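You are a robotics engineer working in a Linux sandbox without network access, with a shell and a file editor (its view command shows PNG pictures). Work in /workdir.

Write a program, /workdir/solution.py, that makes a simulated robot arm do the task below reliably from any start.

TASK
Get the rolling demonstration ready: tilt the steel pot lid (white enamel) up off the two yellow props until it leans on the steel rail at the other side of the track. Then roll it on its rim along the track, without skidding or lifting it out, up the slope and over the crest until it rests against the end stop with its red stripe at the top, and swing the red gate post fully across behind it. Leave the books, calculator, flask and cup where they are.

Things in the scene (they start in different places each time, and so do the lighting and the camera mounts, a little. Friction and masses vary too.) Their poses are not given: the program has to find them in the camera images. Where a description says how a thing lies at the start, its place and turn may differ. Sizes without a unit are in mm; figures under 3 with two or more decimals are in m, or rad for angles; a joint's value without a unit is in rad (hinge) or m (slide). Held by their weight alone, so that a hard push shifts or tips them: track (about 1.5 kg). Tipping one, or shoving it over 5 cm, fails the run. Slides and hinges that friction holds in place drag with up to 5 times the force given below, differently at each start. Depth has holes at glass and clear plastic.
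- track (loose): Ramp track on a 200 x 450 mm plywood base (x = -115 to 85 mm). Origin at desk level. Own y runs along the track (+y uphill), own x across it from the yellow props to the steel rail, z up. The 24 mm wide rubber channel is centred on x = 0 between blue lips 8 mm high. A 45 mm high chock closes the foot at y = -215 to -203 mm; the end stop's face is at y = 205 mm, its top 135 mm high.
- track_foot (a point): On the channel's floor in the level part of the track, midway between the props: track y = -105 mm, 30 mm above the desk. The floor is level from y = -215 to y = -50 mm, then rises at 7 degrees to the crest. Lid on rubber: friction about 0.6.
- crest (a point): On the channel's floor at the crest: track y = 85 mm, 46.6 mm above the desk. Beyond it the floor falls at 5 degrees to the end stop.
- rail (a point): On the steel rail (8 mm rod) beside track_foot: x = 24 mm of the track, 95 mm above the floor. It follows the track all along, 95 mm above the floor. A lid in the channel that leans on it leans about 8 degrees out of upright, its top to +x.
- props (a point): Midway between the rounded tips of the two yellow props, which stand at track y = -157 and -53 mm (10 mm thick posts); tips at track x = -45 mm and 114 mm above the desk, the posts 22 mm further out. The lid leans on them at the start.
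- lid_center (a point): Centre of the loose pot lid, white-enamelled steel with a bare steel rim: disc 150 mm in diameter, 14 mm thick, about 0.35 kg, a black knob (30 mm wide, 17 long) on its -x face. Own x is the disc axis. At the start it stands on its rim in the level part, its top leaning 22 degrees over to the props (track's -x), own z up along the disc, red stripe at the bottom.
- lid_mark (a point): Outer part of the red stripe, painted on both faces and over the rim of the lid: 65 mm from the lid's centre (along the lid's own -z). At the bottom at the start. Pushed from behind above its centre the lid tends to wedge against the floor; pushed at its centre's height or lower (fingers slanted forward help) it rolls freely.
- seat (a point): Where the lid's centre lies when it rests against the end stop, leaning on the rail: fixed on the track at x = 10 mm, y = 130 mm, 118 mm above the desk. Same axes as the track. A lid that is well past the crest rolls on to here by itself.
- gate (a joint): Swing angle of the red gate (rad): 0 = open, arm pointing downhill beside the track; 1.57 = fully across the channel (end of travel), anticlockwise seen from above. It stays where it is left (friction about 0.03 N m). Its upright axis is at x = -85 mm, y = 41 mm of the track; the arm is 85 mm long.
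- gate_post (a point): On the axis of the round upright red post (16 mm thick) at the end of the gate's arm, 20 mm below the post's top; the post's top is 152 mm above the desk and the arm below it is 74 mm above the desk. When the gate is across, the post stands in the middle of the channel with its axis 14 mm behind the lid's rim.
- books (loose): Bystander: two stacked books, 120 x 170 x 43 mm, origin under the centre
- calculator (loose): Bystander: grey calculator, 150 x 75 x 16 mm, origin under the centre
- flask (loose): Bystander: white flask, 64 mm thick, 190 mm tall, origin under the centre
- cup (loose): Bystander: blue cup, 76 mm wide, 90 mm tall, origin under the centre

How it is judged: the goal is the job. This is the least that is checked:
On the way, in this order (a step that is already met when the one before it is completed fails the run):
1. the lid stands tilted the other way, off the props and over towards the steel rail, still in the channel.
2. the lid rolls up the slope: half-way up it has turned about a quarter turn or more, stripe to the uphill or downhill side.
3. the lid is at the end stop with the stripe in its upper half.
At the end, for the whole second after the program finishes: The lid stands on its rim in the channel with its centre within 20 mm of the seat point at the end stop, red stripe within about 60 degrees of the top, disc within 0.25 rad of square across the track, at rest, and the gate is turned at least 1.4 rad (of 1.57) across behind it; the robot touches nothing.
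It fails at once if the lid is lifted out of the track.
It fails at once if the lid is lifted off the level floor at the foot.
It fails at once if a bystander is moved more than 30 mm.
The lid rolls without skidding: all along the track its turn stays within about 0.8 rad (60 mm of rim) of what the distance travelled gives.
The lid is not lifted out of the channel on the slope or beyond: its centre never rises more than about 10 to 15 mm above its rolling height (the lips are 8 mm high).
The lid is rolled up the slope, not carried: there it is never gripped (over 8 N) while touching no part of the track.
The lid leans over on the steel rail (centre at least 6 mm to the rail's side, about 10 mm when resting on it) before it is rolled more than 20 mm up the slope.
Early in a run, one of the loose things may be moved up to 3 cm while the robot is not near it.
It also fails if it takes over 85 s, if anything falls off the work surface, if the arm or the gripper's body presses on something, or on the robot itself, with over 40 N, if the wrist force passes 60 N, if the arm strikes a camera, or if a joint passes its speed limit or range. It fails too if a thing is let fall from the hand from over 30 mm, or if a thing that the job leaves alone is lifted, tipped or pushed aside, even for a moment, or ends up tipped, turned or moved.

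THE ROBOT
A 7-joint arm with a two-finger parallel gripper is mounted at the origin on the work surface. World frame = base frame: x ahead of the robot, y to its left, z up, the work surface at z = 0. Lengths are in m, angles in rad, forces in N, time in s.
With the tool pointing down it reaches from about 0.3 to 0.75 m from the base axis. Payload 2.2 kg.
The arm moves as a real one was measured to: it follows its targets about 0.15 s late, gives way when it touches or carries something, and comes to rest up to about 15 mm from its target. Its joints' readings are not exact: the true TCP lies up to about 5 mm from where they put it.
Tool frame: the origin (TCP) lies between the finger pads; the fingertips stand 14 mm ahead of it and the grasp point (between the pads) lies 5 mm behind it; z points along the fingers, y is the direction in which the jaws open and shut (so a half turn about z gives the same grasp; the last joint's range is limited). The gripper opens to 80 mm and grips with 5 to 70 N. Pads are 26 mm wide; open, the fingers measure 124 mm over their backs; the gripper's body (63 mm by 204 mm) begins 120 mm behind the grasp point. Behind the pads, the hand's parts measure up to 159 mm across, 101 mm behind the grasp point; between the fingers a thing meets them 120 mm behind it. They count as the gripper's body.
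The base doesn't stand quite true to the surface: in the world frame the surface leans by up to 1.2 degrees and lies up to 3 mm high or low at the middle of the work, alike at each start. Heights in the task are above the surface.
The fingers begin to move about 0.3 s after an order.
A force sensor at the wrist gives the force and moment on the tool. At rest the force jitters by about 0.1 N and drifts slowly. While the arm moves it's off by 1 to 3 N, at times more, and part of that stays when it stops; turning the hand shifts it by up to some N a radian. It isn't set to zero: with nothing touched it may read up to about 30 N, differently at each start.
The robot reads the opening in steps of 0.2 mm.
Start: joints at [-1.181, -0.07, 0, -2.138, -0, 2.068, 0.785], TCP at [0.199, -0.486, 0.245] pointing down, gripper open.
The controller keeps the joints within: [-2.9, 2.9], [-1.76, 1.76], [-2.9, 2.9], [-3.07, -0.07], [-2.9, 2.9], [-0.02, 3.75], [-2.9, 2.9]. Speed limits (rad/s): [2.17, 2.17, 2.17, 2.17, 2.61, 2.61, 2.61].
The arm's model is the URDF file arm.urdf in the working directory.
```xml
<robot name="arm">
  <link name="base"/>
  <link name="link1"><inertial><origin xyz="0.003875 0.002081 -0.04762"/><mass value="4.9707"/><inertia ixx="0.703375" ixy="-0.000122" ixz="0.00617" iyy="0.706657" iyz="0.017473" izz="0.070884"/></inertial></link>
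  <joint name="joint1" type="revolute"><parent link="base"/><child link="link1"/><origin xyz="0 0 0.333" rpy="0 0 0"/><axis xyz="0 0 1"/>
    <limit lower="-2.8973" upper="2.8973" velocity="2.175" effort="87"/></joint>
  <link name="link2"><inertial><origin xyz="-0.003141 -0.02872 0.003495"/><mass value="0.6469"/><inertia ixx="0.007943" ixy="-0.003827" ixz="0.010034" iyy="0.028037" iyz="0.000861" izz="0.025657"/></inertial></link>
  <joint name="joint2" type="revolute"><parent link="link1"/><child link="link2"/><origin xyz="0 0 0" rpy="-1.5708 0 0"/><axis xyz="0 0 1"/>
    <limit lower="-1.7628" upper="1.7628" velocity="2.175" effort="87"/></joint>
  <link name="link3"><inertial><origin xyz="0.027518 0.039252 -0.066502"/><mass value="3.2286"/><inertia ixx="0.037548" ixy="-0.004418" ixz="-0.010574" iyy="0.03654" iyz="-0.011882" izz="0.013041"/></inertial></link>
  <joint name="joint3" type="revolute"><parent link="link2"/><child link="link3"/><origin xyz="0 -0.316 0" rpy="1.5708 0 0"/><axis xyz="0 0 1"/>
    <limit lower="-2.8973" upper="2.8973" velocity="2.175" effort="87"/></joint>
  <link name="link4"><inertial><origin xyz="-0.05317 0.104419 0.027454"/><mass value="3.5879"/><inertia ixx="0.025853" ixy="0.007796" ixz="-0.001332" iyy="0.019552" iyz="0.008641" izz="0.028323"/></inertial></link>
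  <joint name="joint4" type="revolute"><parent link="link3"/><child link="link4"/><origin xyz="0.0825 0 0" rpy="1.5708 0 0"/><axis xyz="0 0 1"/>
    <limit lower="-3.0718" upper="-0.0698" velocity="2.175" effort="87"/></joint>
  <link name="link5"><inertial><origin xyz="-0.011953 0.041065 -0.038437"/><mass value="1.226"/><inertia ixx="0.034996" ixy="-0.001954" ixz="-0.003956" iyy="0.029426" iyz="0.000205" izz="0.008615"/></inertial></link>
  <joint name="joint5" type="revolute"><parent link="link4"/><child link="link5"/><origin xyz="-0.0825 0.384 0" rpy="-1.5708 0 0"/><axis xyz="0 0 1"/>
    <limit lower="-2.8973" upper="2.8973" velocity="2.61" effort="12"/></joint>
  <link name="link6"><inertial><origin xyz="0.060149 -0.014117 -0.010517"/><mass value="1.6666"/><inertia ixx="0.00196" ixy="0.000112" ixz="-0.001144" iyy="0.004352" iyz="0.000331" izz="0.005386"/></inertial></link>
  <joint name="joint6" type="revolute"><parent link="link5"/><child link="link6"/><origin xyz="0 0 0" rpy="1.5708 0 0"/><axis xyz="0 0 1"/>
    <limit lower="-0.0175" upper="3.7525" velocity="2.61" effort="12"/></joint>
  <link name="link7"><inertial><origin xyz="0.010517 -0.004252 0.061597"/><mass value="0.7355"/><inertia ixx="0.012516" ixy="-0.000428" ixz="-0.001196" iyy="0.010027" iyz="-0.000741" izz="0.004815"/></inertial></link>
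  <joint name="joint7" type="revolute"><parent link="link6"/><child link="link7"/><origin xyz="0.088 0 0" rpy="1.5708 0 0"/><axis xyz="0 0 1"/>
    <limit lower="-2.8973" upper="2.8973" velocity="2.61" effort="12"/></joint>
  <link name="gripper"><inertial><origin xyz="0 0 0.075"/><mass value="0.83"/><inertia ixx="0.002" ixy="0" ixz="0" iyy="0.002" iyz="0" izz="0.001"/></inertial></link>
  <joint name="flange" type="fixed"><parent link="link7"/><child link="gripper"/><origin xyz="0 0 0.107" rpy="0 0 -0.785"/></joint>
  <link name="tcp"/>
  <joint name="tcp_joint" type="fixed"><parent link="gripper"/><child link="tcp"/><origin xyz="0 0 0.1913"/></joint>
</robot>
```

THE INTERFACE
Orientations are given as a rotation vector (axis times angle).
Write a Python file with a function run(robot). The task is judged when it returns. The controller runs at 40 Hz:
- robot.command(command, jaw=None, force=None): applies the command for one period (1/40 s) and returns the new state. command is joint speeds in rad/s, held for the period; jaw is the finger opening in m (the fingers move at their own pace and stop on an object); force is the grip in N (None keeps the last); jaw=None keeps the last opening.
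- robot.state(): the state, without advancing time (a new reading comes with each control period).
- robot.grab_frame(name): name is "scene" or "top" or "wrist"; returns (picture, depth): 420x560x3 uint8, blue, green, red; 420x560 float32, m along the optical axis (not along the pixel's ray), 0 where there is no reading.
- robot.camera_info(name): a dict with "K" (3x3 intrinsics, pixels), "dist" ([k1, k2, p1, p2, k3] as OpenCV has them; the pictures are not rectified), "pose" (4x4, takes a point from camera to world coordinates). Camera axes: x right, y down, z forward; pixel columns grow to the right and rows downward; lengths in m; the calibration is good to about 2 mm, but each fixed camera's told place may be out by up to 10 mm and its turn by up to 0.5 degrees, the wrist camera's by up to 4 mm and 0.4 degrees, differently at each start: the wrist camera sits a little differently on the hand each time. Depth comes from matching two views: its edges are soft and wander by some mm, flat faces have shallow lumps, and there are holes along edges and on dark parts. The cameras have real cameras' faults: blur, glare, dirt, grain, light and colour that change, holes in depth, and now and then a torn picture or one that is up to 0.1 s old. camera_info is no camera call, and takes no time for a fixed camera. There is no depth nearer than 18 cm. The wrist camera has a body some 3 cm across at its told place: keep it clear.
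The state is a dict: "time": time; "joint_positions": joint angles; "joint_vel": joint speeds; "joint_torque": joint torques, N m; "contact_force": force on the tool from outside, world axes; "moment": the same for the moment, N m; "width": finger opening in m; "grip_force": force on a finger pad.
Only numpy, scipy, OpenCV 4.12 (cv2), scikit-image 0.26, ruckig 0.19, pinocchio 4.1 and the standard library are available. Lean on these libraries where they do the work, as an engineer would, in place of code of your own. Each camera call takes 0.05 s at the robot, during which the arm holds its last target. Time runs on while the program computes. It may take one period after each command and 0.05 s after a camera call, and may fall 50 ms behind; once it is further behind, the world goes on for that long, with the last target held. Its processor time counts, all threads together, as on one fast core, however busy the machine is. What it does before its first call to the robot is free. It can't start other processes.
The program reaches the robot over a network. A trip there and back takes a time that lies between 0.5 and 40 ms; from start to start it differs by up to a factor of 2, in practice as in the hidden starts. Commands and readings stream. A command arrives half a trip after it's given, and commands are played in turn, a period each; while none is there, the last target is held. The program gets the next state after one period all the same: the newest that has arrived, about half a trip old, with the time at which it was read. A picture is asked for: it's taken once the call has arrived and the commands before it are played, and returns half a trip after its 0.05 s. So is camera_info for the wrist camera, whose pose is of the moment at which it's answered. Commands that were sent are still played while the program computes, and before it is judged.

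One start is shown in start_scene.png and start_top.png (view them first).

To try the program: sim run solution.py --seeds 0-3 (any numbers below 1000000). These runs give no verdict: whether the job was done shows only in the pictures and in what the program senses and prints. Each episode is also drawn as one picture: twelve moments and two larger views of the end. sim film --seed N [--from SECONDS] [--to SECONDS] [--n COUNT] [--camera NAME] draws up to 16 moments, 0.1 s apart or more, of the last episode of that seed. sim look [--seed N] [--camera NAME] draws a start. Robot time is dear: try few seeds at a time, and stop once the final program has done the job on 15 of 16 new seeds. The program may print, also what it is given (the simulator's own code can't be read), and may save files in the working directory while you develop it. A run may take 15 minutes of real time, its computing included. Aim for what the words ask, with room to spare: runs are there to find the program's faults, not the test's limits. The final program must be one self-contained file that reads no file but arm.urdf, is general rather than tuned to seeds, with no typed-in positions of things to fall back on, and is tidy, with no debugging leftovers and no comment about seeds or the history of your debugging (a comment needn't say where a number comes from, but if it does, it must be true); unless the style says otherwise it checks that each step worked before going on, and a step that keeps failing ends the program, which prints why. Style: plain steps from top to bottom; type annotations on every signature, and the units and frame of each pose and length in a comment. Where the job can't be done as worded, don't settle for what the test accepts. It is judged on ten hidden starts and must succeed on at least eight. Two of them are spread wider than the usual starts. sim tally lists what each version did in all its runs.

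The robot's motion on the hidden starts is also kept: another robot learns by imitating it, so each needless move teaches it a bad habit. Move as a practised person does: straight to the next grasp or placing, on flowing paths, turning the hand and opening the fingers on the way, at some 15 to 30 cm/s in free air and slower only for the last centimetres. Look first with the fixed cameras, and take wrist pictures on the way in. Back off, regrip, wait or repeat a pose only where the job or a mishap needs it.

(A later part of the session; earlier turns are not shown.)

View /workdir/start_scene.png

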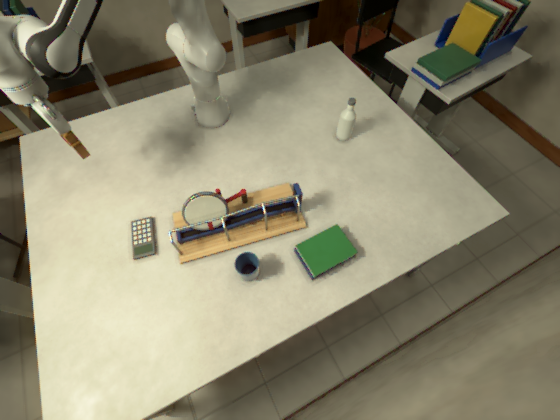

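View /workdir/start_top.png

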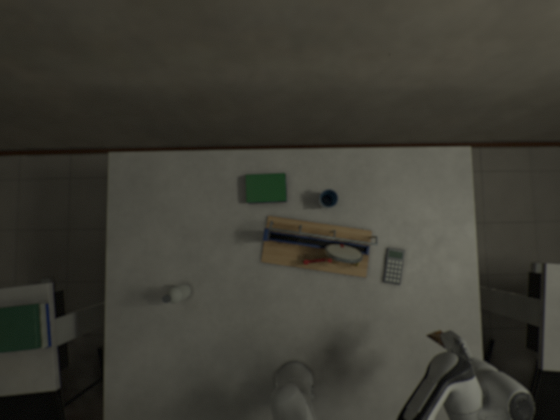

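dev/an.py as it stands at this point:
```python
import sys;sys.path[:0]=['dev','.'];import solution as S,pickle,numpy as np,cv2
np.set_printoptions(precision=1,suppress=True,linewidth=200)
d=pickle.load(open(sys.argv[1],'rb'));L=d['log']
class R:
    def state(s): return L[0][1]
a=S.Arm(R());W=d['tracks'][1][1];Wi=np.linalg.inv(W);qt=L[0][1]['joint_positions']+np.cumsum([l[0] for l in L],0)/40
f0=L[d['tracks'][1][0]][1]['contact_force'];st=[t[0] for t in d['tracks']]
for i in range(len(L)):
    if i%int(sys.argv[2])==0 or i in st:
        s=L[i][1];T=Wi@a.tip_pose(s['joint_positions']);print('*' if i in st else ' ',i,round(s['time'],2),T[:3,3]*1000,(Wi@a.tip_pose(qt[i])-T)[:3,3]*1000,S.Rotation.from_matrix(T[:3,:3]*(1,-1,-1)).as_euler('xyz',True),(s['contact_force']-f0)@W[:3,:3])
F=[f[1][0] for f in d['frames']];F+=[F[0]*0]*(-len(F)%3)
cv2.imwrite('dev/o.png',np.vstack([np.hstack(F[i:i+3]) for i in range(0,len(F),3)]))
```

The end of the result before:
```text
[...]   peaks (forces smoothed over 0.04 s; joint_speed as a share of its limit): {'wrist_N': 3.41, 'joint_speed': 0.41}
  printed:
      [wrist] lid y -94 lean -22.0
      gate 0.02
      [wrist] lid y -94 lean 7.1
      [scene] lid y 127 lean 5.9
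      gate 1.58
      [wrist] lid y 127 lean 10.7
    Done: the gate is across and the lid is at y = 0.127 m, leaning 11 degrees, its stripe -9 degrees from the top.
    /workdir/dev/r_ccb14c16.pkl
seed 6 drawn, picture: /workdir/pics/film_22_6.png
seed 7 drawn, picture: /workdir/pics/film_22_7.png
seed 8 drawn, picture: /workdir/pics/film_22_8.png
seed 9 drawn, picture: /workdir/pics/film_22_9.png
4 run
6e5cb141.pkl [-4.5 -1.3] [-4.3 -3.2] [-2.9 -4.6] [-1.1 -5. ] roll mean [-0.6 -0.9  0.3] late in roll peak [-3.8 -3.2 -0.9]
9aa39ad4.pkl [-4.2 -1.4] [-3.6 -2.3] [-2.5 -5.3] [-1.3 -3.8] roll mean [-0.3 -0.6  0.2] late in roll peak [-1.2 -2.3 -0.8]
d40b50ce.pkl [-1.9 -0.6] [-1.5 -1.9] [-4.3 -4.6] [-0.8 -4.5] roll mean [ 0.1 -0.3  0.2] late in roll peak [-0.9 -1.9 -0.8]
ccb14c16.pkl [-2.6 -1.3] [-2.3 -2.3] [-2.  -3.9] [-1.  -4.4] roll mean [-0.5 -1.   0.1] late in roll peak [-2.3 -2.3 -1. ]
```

```bash
cd /workdir; python dev/an.py dev/r_6e5cb141.pkl 2 | sed -n 75,150p; python dev/an.py dev/r_ccb14c16.pkl 2 | sed -n 100,140p;  python dev/an.py dev/r_6e5cb141.pkl 2 | tail -45
```

```text
  146 4.35 [ -26.8 -101.7  143.3] [16.7  0.4  0.9] [37.3  2.7  2.8] [-0.2  0.5  0.3]
  148 4.4 [ -22.3 -102.1  144. ] [14.3  0.9 -0.2] [37.2  2.6  2.7] [0.1 0.5 0. ]
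  150 4.45 [ -18.5 -102.4  144.4] [12.2  1.4 -1.1] [37.1  2.5  2.6] [0.  0.4 0.2]
  152 4.5 [ -15.3 -102.5  144.5] [10.8  1.7 -1.5] [37.1  2.4  2.5] [ 0.  -0.7  0.2]
  154 4.55 [ -12.9 -102.4  144.1] [ 9.9  1.8 -1.3] [37.1  2.4  2.5] [-1.3 -0.1  0.6]
  156 4.6 [ -11.1 -102.3  143.5] [ 9.3  1.7 -0.6] [37.2  2.5  2.5] [-0.8 -0.7  0.5]
  158 4.65 [  -9.4 -102.1  142.8] [8.7 1.5 0.4] [37.2  2.5  2.5] [-0.7 -0.3  0.2]
  160 4.7 [  -7.9 -102.   142.3] [7.8 1.3 1.4] [37.3  2.5  2.5] [-0.9 -0.2  0.2]
  162 4.75 [  -6.4 -102.   142. ] [6.6 1.2 2.1] [37.3  2.5  2.4] [-0.6 -0.4  0. ]
  164 4.8 [  -5.  -102.1  141.9] [5.2 1.4 2.4] [37.3  2.4  2.4] [-0.2 -0.2  0.1]
  166 4.85 [  -4.3 -102.1  141.9] [3.9 1.5 2.6] [37.3  2.5  2.4] [-4.4 -0.4  1. ]
  168 4.9 [  -4.4 -102.1  141.9] [2.9 1.5 2.8] [37.3  2.5  2.4] [-4.5 -0.3  1.5]
* 169 5.05 [  -4.4 -102.1  141.9] [2.9 1.5 2.8] [37.3  2.5  2.4] [-4.3 -0.7  1.2]
  170 5.08 [  -4.4 -102.1  141.9] [3.  1.5 2.9] [37.3  2.5  2.4] [-4.1 -0.7  1. ]
  172 5.12 [  -4.4 -102.1  141.9] [3.  1.4 3. ] [37.3  2.5  2.4] [-4.1 -0.8  1. ]
  174 5.17 [  -4.4 -102.1  141.9] [2.6 1.2 3.1] [37.3  2.5  2.4] [-4.1 -0.8  1.1]
  176 5.22 [  -4.4 -102.1  141.9] [1.8 0.4 3.1] [37.3  2.5  2.4] [-4.2 -0.8  1.1]
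  178 5.28 [  -4.4 -102.1  141.9] [ 1.1 -1.   3.1] [37.3  2.5  2.4] [-4.1 -0.8  1. ]
  180 5.33 [  -4.4 -102.1  141.9] [ 0.3 -3.1  3. ] [37.3  2.5  2.4] [-4.  -0.5  0.9]
  182 5.38 [  -4.5 -102.1  141.9] [-0.5 -5.9  2.8] [37.3  2.5  2.4] [-2.9  0.9  1.2]
  184 5.42 [  -4.7 -102.2  141.9] [-1.3 -9.   2.6] [37.3  2.5  2.3] [-2.8  1.4  1.4]
  186 5.47 [  -4.9 -103.   141.8] [ -2.1 -11.3   2.4] [37.3  2.6  2.3] [-1.6  1.3  0.9]
  188 5.53 [  -5.2 -105.   141.8] [ -2.9 -12.4   2.2] [37.3  2.6  2.1] [-0.9  1.1  0.8]
  190 5.58 [  -5.4 -108.2  142. ] [ -3.9 -12.2   1.7] [37.2  2.5  1.7] [-0.1 -0.   0.7]
  192 5.62 [  -5.5 -112.2  142.3] [ -5.2 -10.8   0.8] [37.1  2.5  1.4] [-0.2  0.1  0.6]
  194 5.67 [  -5.8 -116.3  142.5] [-6.5 -8.6 -0.5] [37.   2.5  1. ] [-0.   0.1  1. ]
  196 5.72 [  -6.4 -120.   142.4] [-7.4 -5.7 -2. ] [36.9  2.4  0.6] [-0.4 -0.   0.9]
  198 5.78 [  -7.4 -123.   141.9] [-7.4 -2.4 -3.6] [36.9  2.4  0.4] [-0.9 -0.8  0.8]
  200 5.83 [  -8.6 -125.1  141.1] [-6.7  1.  -5.1] [37.   2.5  0.3] [-1.1 -0.8  0.4]
  202 5.88 [  -9.5 -126.3  139.8] [-6.   4.  -6.5] [37.   2.5  0.3] [-0.3 -0.7  0.3]
  204 5.92 [ -10.1 -126.2  138.3] [-5.7  5.9 -8. ] [37.2  2.6  0.4] [-0.6 -0.7  0.6]
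  206 5.97 [ -11.  -125.3  136.4] [-5.   7.1 -9.5] [37.3  2.7  0.5] [-0.2  0.2  0.5]
  208 6.03 [ -12.3 -123.8  134.1] [ -3.6   8.  -10.7] [37.5  2.9  0.6] [-0.4 -1.   0.2]
  210 6.08 [ -13.9 -121.7  131.6] [ -1.3   8.3 -11.5] [37.8  3.2  0.8] [-0.8 -0.5  1.1]
  212 6.12 [ -15.6 -119.   128.9] [  1.5   7.9 -12.3] [38.1  3.4  1. ] [-0.7 -0.7  0.5]
  214 6.17 [ -17.1 -115.9  126.2] [  4.3   7.  -13.2] [38.3  3.7  1.2] [-0.9 -0.5 -0.1]
  216 6.22 [ -17.7 -113.   123.3] [  6.    6.  -13.9] [38.5  3.9  1.4] [-1.1 -0.1  0.8]
  218 6.28 [ -17.4 -110.4  120.1] [  6.5   5.5 -14.2] [38.5  4.   1.5] [-0.6 -0.2  0.9]
  220 6.33 [ -16.6 -108.   116.7] [  5.8   5.3 -14.2] [38.4  4.   1.7] [-0.5  0.3  0.1]
  222 6.38 [ -15.7 -105.8  113. ] [  4.7   5.5 -13.7] [38.4  4.   1.8] [-0.7  0.1  0.3]
  224 6.42 [ -15.  -103.8  109.3] [  3.6   6.  -12.6] [38.3  4.1  1.9] [-0.2  0.5  0.5]
  226 6.47 [ -14.8 -101.8  105.6] [  3.    6.9 -10.7] [38.3  4.1  1.9] [-0.3 -0.  -0.2]
  228 6.53 [-14.9 -99.7 102. ] [ 3.1  8.  -8.1] [38.3  4.2  2. ] [-0.8 -0.4 -0.4]
  230 6.58 [-15.4 -97.6  98.8] [ 3.8  9.  -5.3] [38.3  4.3  2. ] [-0.2 -0.5 -0.5]
  232 6.62 [-16.  -95.3  96.3] [ 4.9 10.  -2.8] [38.2  4.4  2.1] [-0.7 -1.1 -0.7]
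  234 6.67 [-16.4 -92.7  94.6] [ 5.7 10.6 -0.9] [38.2  4.5  2.3] [-0.8 -0.4 -0.2]
  236 6.72 [-16.2 -89.9  93.5] [ 6.  11.1  0.3] [38.2  4.4  2.5] [-0.4  0.3  0. ]
  238 6.78 [-15.5 -86.9  92.9] [ 5.3 11.3  1.1] [38.2  4.4  2.7] [-0.4 -0.2  0.4]
  240 6.83 [-14.5 -83.7  92.6] [ 4.  11.6  1.7] [38.2  4.3  2.9] [-0.2 -0.5  0.5]
  242 6.88 [-13.4 -80.4  92.4] [ 2.3 12.   2.2] [38.3  4.2  3.1] [-0.2 -0.6  0.5]
  244 6.92 [-13.6 -77.6  92. ] [ 1.4 13.1  2.9] [38.4  4.2  3.3] [-2.1 -2.2  1.6]
  246 6.97 [-13.9 -75.7  91.6] [ 1.4 15.3  3.8] [38.3  4.2  3.4] [-1.6 -2.6  1.2]
  248 7.03 [-14.  -73.5  91.5] [ 1.4 17.2  4.4] [38.3  4.1  3.4] [-1.5 -2.4  0.7]
  250 7.08 [-14.  -70.   91.7] [ 1.6 18.1  4.4] [38.4  4.1  3.4] [-1.4 -1.7  0.5]
  252 7.12 [-14.  -65.5  92.2] [ 1.1 17.6  4. ] [38.6  4.   3.5] [-1.1 -1.6  1. ]
  254 7.17 [-14.  -60.6  92.8] [ 0.7 16.7  3.4] [38.6  3.9  3.6] [-1.1 -1.9  1. ]
  256 7.22 [-14.  -55.7  93.2] [ 0.4 15.8  2.9] [38.7  3.9  3.7] [-0.9 -1.2  0.1]
  258 7.28 [-14.1 -50.9  93.6] [ 0.2 14.9  2.6] [38.7  3.9  3.8] [-0.3 -0.9  0.4]
  260 7.33 [-14.3 -46.   93.9] [ 0.1 13.8  2.5] [38.7  3.8  3.9] [-0.4 -0.   0.6]
  262 7.38 [-14.5 -41.1  94. ] [ 0.3 12.9  2.8] [38.7  3.8  3.9] [-0.3 -0.   0.4]
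  264 7.42 [-14.8 -36.7  94. ] [ 0.7 12.3  3.4] [38.8  3.8  3.9] [-0.2  0.6  0.5]
  266 7.47 [-15.1 -32.6  94. ] [ 1.1 12.1  4.2] [38.8  3.8  3.9] [-0.  -0.5 -0.1]
  268 7.53 [-15.3 -28.9  94.2] [ 1.4 12.3  4.8] [38.8  3.8  3.9] [-0.6 -1.5 -0.5]
  270 7.58 [-15.4 -25.8  94.4] [ 1.6 13.3  5.4] [38.7  3.8  3.9] [-0.7 -1.6 -0.2]
  272 7.62 [-15.4 -22.5  95. ] [ 1.6 14.   5.5] [38.7  3.8  3.9] [-0.3 -1.4 -0.3]
  274 7.67 [-15.2 -19.1  95.8] [ 1.3 14.7  5.2] [38.6  3.7  3.9] [-0.2 -1.2 -0.1]
  276 7.72 [-15.  -15.3  96.8] [ 1.  15.   4.5] [38.6  3.7  3.9] [-0.5 -1.4  0.6]
  278 7.78 [-14.8 -11.3  97.7] [ 0.7 15.1  3.8] [38.6  3.7  3.9] [-0.4 -1.3  0.3]
  280 7.83 [-14.8  -7.   98.5] [ 0.5 14.8  3.3] [38.6  3.7  3.9] [-0.6 -1.   0.2]
  282 7.88 [-14.8  -2.7  99. ] [ 0.4 14.5  3. ] [38.6  3.7  3.9] [-0.5 -0.9  0.9]
  284 7.92 [-15.    1.7  99.3] [ 0.5 14.   3.2] [38.6  3.7  3.9] [-0.1 -1.2  0.4]
  286 7.97 [-15.2   6.   99.5] [ 0.8 13.7  3.6] [38.6  3.7  3.9] [-0.7 -1.2  0.2]
  288 8.03 [-15.4  10.1  99.6] [ 1.1 13.5  4.2] [38.6  3.7  3.9] [-0.6 -1.1 -0.2]
  290 8.07 [-15.5  14.   99.9] [ 1.3 13.5  4.7] [38.6  3.7  3.9] [-0.7 -1.6 -0. ]
  292 8.12 [-15.6  17.9 100.3] [ 1.4 13.6  5. ] [38.6  3.7  3.9] [-0.9 -1.4  0.2]
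  294 8.18 [-15.5  21.7 100.9] [ 1.3 13.8  5. ] [38.6  3.7  3.9] [-0.2 -1.4  0.3]
  198 5.76 [ -4.8 -94.3 142.2] [-0.1 -4.   0.9] [37.8  1.9  1.7] [-1.9  0.5  0.2]
  200 5.81 [ -4.8 -94.4 142.2] [-1.  -6.4  0.7] [37.8  1.9  1.7] [-1.9  0.6  0.5]
  202 5.86 [ -4.8 -94.5 142.3] [-2.  -9.2  0.3] [37.7  1.9  1.8] [-2.1  0.7  0.7]
  204 5.91 [ -5.  -95.1 142.5] [ -2.9 -11.8  -0.2] [37.7  2.   1.8] [-1.8  1.2  0.6]
  206 5.96 [ -5.2 -96.6 142.5] [ -3.8 -13.4  -0.7] [37.6  2.   1.8] [-1.1  1.3  0.4]
  208 6.01 [ -5.5 -99.4 142.2] [ -4.7 -13.6  -0.8] [37.4  2.   1.6] [-0.1  0.9  0.3]
  210 6.06 [  -5.9 -103.1  141.8] [ -5.8 -12.5  -0.7] [37.2  2.   1.4] [0.3 0.1 0.1]
  212 6.11 [  -6.4 -107.4  141.2] [ -6.8 -10.6  -0.4] [37.1  2.   1.2] [ 0.  -0.4  0.2]
  214 6.16 [  -7.3 -111.4  140.5] [-7.3 -8.2 -0.4] [37.   2.1  0.9] [ 0.2 -0.7 -0.2]
  216 6.21 [  -8.5 -114.9  139.9] [-7.1 -5.3 -0.9] [37.   2.3  0.7] [ 0.  -0.1 -0.3]
  218 6.26 [  -9.9 -117.7  139.2] [-6.4 -1.9 -2. ] [37.1  2.4  0.5] [-0.1 -0.6  0.2]
  220 6.31 [ -11.1 -119.6  138.6] [-5.3  1.7 -3.9] [37.1  2.5  0.4] [-0.6 -0.8  0.3]
  222 6.36 [ -11.9 -120.5  137.8] [-4.5  5.  -6.2] [37.2  2.5  0.3] [-0.8 -0.6  0.2]
  224 6.41 [ -12.3 -120.4  136.8] [-4.1  7.6 -8.5] [37.3  2.6  0.3] [-0.5 -0.5  0.1]
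  226 6.46 [ -12.7 -119.5  135.4] [ -3.8   9.1 -10.4] [37.4  2.7  0.4] [ 0.3 -0.8  0.5]
  228 6.51 [ -13.6 -117.7  133.4] [ -2.8   9.8 -11.8] [37.6  2.9  0.5] [ 1.  -0.2  0.6]
  230 6.56 [ -14.9 -115.   130.9] [ -1.    9.5 -12.7] [37.8  3.1  0.7] [0.3 0.2 0.2]
  232 6.61 [ -16.5 -111.7  128.1] [  1.5   8.3 -13.4] [38.1  3.4  1. ] [-0.  -0.1 -0.4]
  234 6.66 [ -17.9 -108.1  125.1] [  4.1   6.7 -14.1] [38.4  3.7  1.2] [-0.6  0.6  0.4]
  236 6.71 [ -18.5 -105.   122. ] [  5.8   5.4 -14.6] [38.5  3.9  1.4] [-0.3 -0.1 -0.2]
  238 6.76 [ -18.2 -102.4  118.6] [  6.3   4.8 -14.7] [38.6  4.   1.5] [-0.3 -0.2 -0.2]
  240 6.81 [ -17.5 -100.1  115.1] [  5.8   4.8 -14.5] [38.5  4.   1.5] [-0.3 -0.1  0.4]
  242 6.86 [-16.6 -98.1 111.5] [  4.8   5.4 -14. ] [38.5  4.   1.6] [-0.1 -0.3  0.2]
  244 6.91 [-15.8 -96.2 107.9] [  3.6   6.2 -12.7] [38.5  4.1  1.6] [ 0.1 -0.4  0.1]
  246 6.96 [-15.3 -94.2 104.4] [  2.8   7.2 -10.8] [38.5  4.1  1.6] [-0.2 -0.7  0.4]
  248 7.01 [-15.2 -92.  100.9] [ 2.4  8.2 -8.2] [38.5  4.1  1.7] [-0.6 -0.1  0. ]
  250 7.06 [-15.3 -89.7  97.9] [ 2.6  9.  -5.5] [38.5  4.2  1.7] [-0.  -0.5 -0.1]
  252 7.11 [-15.7 -87.1  95.6] [ 3.2  9.5 -3.2] [38.5  4.3  1.8] [ 0.  -0.8 -0.9]
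  254 7.16 [-15.8 -84.3  93.9] [ 3.6  9.9 -1.4] [38.5  4.3  1.9] [-0.2 -1.  -0.4]
  256 7.21 [-15.5 -81.4  92.8] [ 3.5 10.2 -0.1] [38.5  4.2  2.1] [-0.1 -0.7 -0.1]
  258 7.26 [-15.  -78.5  92.1] [ 2.9 10.6  1.1] [38.5  4.2  2.3] [-0.6 -0.3 -0.4]
  260 7.31 [-14.3 -75.5  91.6] [ 1.9 11.2  2.1] [38.5  4.1  2.5] [-0.6 -0.7  0.1]
  262 7.36 [-13.6 -72.5  91.2] [ 0.7 12.   3. ] [38.6  4.   2.7] [-0.3 -1.1  0.3]
  264 7.41 [-13.3 -69.5  90.8] [-0.  13.   3.8] [38.6  4.   2.9] [-2.3 -2.   0.7]
  266 7.46 [-13.8 -66.8  90.6] [ 0.2 14.4  4.6] [38.6  4.   3.1] [-0.8 -1.7  0.2]
  268 7.51 [-14.  -64.5  90.5] [ 0.4 16.2  5.2] [38.5  4.   3.3] [-1.  -2.3  0.1]
  270 7.56 [-14.1 -61.5  90.9] [ 0.5 17.4  5.2] [38.5  3.9  3.4] [-1.  -1.8  0.3]
  272 7.61 [-14.  -57.7  91.6] [ 0.5 17.8  4.6] [38.5  3.8  3.5] [-0.9 -1.5  0.3]
  274 7.66 [-14.  -53.6  92.4] [ 0.4 17.8  3.9] [38.5  3.7  3.6] [-1.1 -2.1  0.5]
  276 7.71 [-14.  -49.2  93. ] [ 0.3 17.5  3.3] [38.5  3.7  3.6] [-0.3 -1.4  0.9]
  278 7.76 [-14.  -44.6  93.6] [ 0.2 16.9  2.9] [38.4  3.7  3.7] [-0.6 -1.2  0.6]
  502 13.54 [-13.6  -8.6 131.6] [ 4.4 15.9 -2.4] [ 24.1  -1.1 -24.5] [ 0.  -1.3 -0.3]
  504 13.59 [-11.8  -5.9 131.5] [ 3.8 17.1 -2.5] [ 24.1  -1.  -21.8] [ 0.4 -1.1 -0.1]
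  506 13.64 [-10.1  -3.  131.5] [ 3.1 17.9 -2.5] [ 24.1  -1.  -19.1] [ 0.9 -2.1 -0.1]
  508 13.69 [ -8.3   0.5 131.4] [ 2.2 17.8 -2.4] [ 24.1  -1.  -16.4] [ 0.4 -2.6 -0.2]
  510 13.74 [ -6.6   4.4 131.3] [ 1.1 16.7 -2.3] [ 24.1  -1.  -13.7] [ 1.2 -2.1  0.3]
  512 13.79 [ -5.    8.6 131.1] [-0.1 14.8 -2. ] [ 24.1  -0.9 -11.2] [ 0.9 -2.5  1. ]
  514 13.84 [ -3.5  12.7 130.8] [-1.4 12.7 -1.7] [24.1 -0.9 -9. ] [ 0.9 -2.1  1.5]
  516 13.89 [ -2.3  16.3 130.5] [-2.4 10.9 -1.2] [24.1 -0.9 -7.1] [ 0.7 -1.9  0.8]
  518 13.94 [ -1.6  19.4 130.1] [-3.1  9.6 -0.5] [24.2 -0.8 -5.6] [ 0.4 -1.7  0.2]
  520 13.99 [ -1.1  21.7 129.7] [-3.6  9.   0.3] [24.3 -0.8 -4.5] [ 0.1 -0.9  0.3]
  522 14.04 [ -0.8  23.5 129.4] [-3.9  8.9  0.9] [24.3 -0.8 -3.7] [ 0.5 -1.9  0.4]
  524 14.09 [ -0.5  25.  129.4] [-4.2  9.3  1.2] [24.3 -0.8 -3. ] [ 0.4 -1.6  0. ]
  526 14.14 [ -0.3  26.4 129.6] [-4.4  9.8  1.1] [24.4 -0.9 -2.6] [ 0.7 -1.9  0. ]
  528 14.19 [ -0.2  27.8 129.8] [-4.6 10.3  0.9] [24.4 -0.9 -2.3] [ 0.9 -1.6 -0.5]
  530 14.24 [ -0.2  29.5 129.8] [-4.6 10.2  0.9] [24.4 -0.9 -2.1] [ 0.8 -2.1 -0.2]
  532 14.29 [ -0.3  31.4 129.9] [-4.5  9.5  0.8] [24.4 -0.9 -1.9] [ 0.6 -1.7  0.1]
  534 14.34 [ -0.3  33.3 130. ] [-4.4  8.3  0.8] [24.4 -0.9 -1.7] [ 0.9 -1.4 -0. ]
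  536 14.39 [ -0.4  34.9 130. ] [-4.3  7.   0.8] [24.4 -0.9 -1.5] [ 1.8 -4.6 -0.7]
* 537 14.42 [ -0.3  35.  130.1] [-3.7  5.9  0.6] [24.4 -0.9 -1.4] [ 1.5 -5.  -1. ]
  538 14.44 [ -0.3  34.8 130.1] [-3.2  5.2  0.5] [24.3 -0.9 -1.4] [ 1.  -4.9 -0.9]
  540 14.49 [ -0.3  34.7 130.1] [-2.4  3.9  0.3] [24.3 -0.9 -1.4] [ 1.4 -4.3 -0.6]
  542 14.54 [ -0.3  34.7 130.1] [-1.9  2.7  0.4] [24.3 -0.9 -1.4] [ 1.1 -4.3 -0.9]
  544 14.59 [ -0.3  34.7 130.1] [-1.7  1.2  0.9] [24.3 -0.9 -1.4] [ 1.2 -4.  -0.7]
  546 14.64 [ -0.3  34.5 130.1] [-2.  -0.7  1.8] [24.3 -0.9 -1.4] [ 0.9 -3.3 -0.6]
  548 14.69 [ -0.3  34.2 130. ] [-2.7 -3.   3.3] [24.3 -0.9 -1.4] [ 0.7 -2.4 -0.3]
  550 14.74 [ -0.3  33.8 130. ] [-3.8 -5.9  5.4] [24.3 -0.9 -1.5] [ 0.3 -1.3 -0.1]
  552 14.79 [ -0.3  33.2 130. ] [-5.1 -8.6  8.4] [24.3 -0.9 -1.5] [-0.5  0.2 -0.1]
  554 14.84 [ -0.2  32.1 130. ] [ -6.6 -10.4  12.5] [24.3 -0.9 -1.7] [-0.5  0.6 -0.4]
  556 14.89 [  0.1  29.9 130.3] [ -8.6 -10.5  17.9] [24.2 -1.  -1.9] [-0.5  0.9 -0.5]
  558 14.94 [  0.3  26.8 131.6] [-11.   -8.9  23.6] [24.2 -1.  -2.1] [-0.5  0.4 -1. ]
  560 14.99 [  0.1  23.3 134.3] [-13.2  -6.8  28.4] [24.2 -1.1 -2.3] [-0.4 -0.3 -1. ]
  562 15.04 [ -0.6  20.  138.7] [-15.   -4.9  31.7] [24.2 -1.  -2.4] [-0.6 -0.7 -0.8]
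  564 15.09 [ -1.7  17.3 145. ] [-16.3  -3.4  33.4] [24.3 -1.  -2.5] [-0.1 -0.7 -0.9]
  566 15.14 [ -3.3  15.1 152.7] [-16.9  -2.3  33.8] [24.3 -0.9 -2.4] [ 0.4  0.1 -0.7]
  568 15.19 [ -5.2  13.3 161.3] [-16.9  -1.7  33.4] [24.2 -0.9 -2.3] [ 0.5  0.  -1.1]
  570 15.24 [ -7.5  12.  170.3] [-16.2  -1.6  32.3] [24.1 -0.9 -2.1] [-0.2  0.5 -0.4]
  572 15.29 [-10.   10.8 179.6] [-14.9  -1.7  30.1] [24.  -0.9 -1.9] [-0.4 -0.4 -0.2]
  574 15.34 [-12.5   9.8 188.6] [-13.1  -1.7  26.4] [23.9 -0.9 -1.8] [-0.3 -0.5  0.4]
  576 15.39 [-14.8   8.7 197.3] [-11.   -1.5  21.1] [23.7 -0.9 -1.6] [-0.2  0.5 -0.1]
  578 15.44 [-16.8   7.6 205. ] [-9.  -0.9 15. ] [23.6 -1.  -1.5] [-1.   0.5 -0.3]
  580 15.49 [-18.3   6.5 211.4] [-7.3 -0.1  9.3] [23.6 -1.1 -1.5] [-0.7 -0.5  0.6]
  582 15.54 [-19.4   5.6 215.8] [-6.   0.7  5.2] [23.5 -1.1 -1.4] [-0.9 -0.3  0.9]
  584 15.59 [-20.2   5.1 218.1] [-5.1  1.2  3.2] [23.5 -1.1 -1.4] [-0.6 -0.2  0.6]
  586 15.64 [-20.6   5.  218.6] [-4.5  1.4  2.7] [23.5 -1.1 -1.4] [-0.6 -0.   0.4]
  588 15.69 [-21.    5.1 218.6] [-4.2  1.2  2.8] [23.5 -1.  -1.4] [-0.3  0.  -0.2]
```

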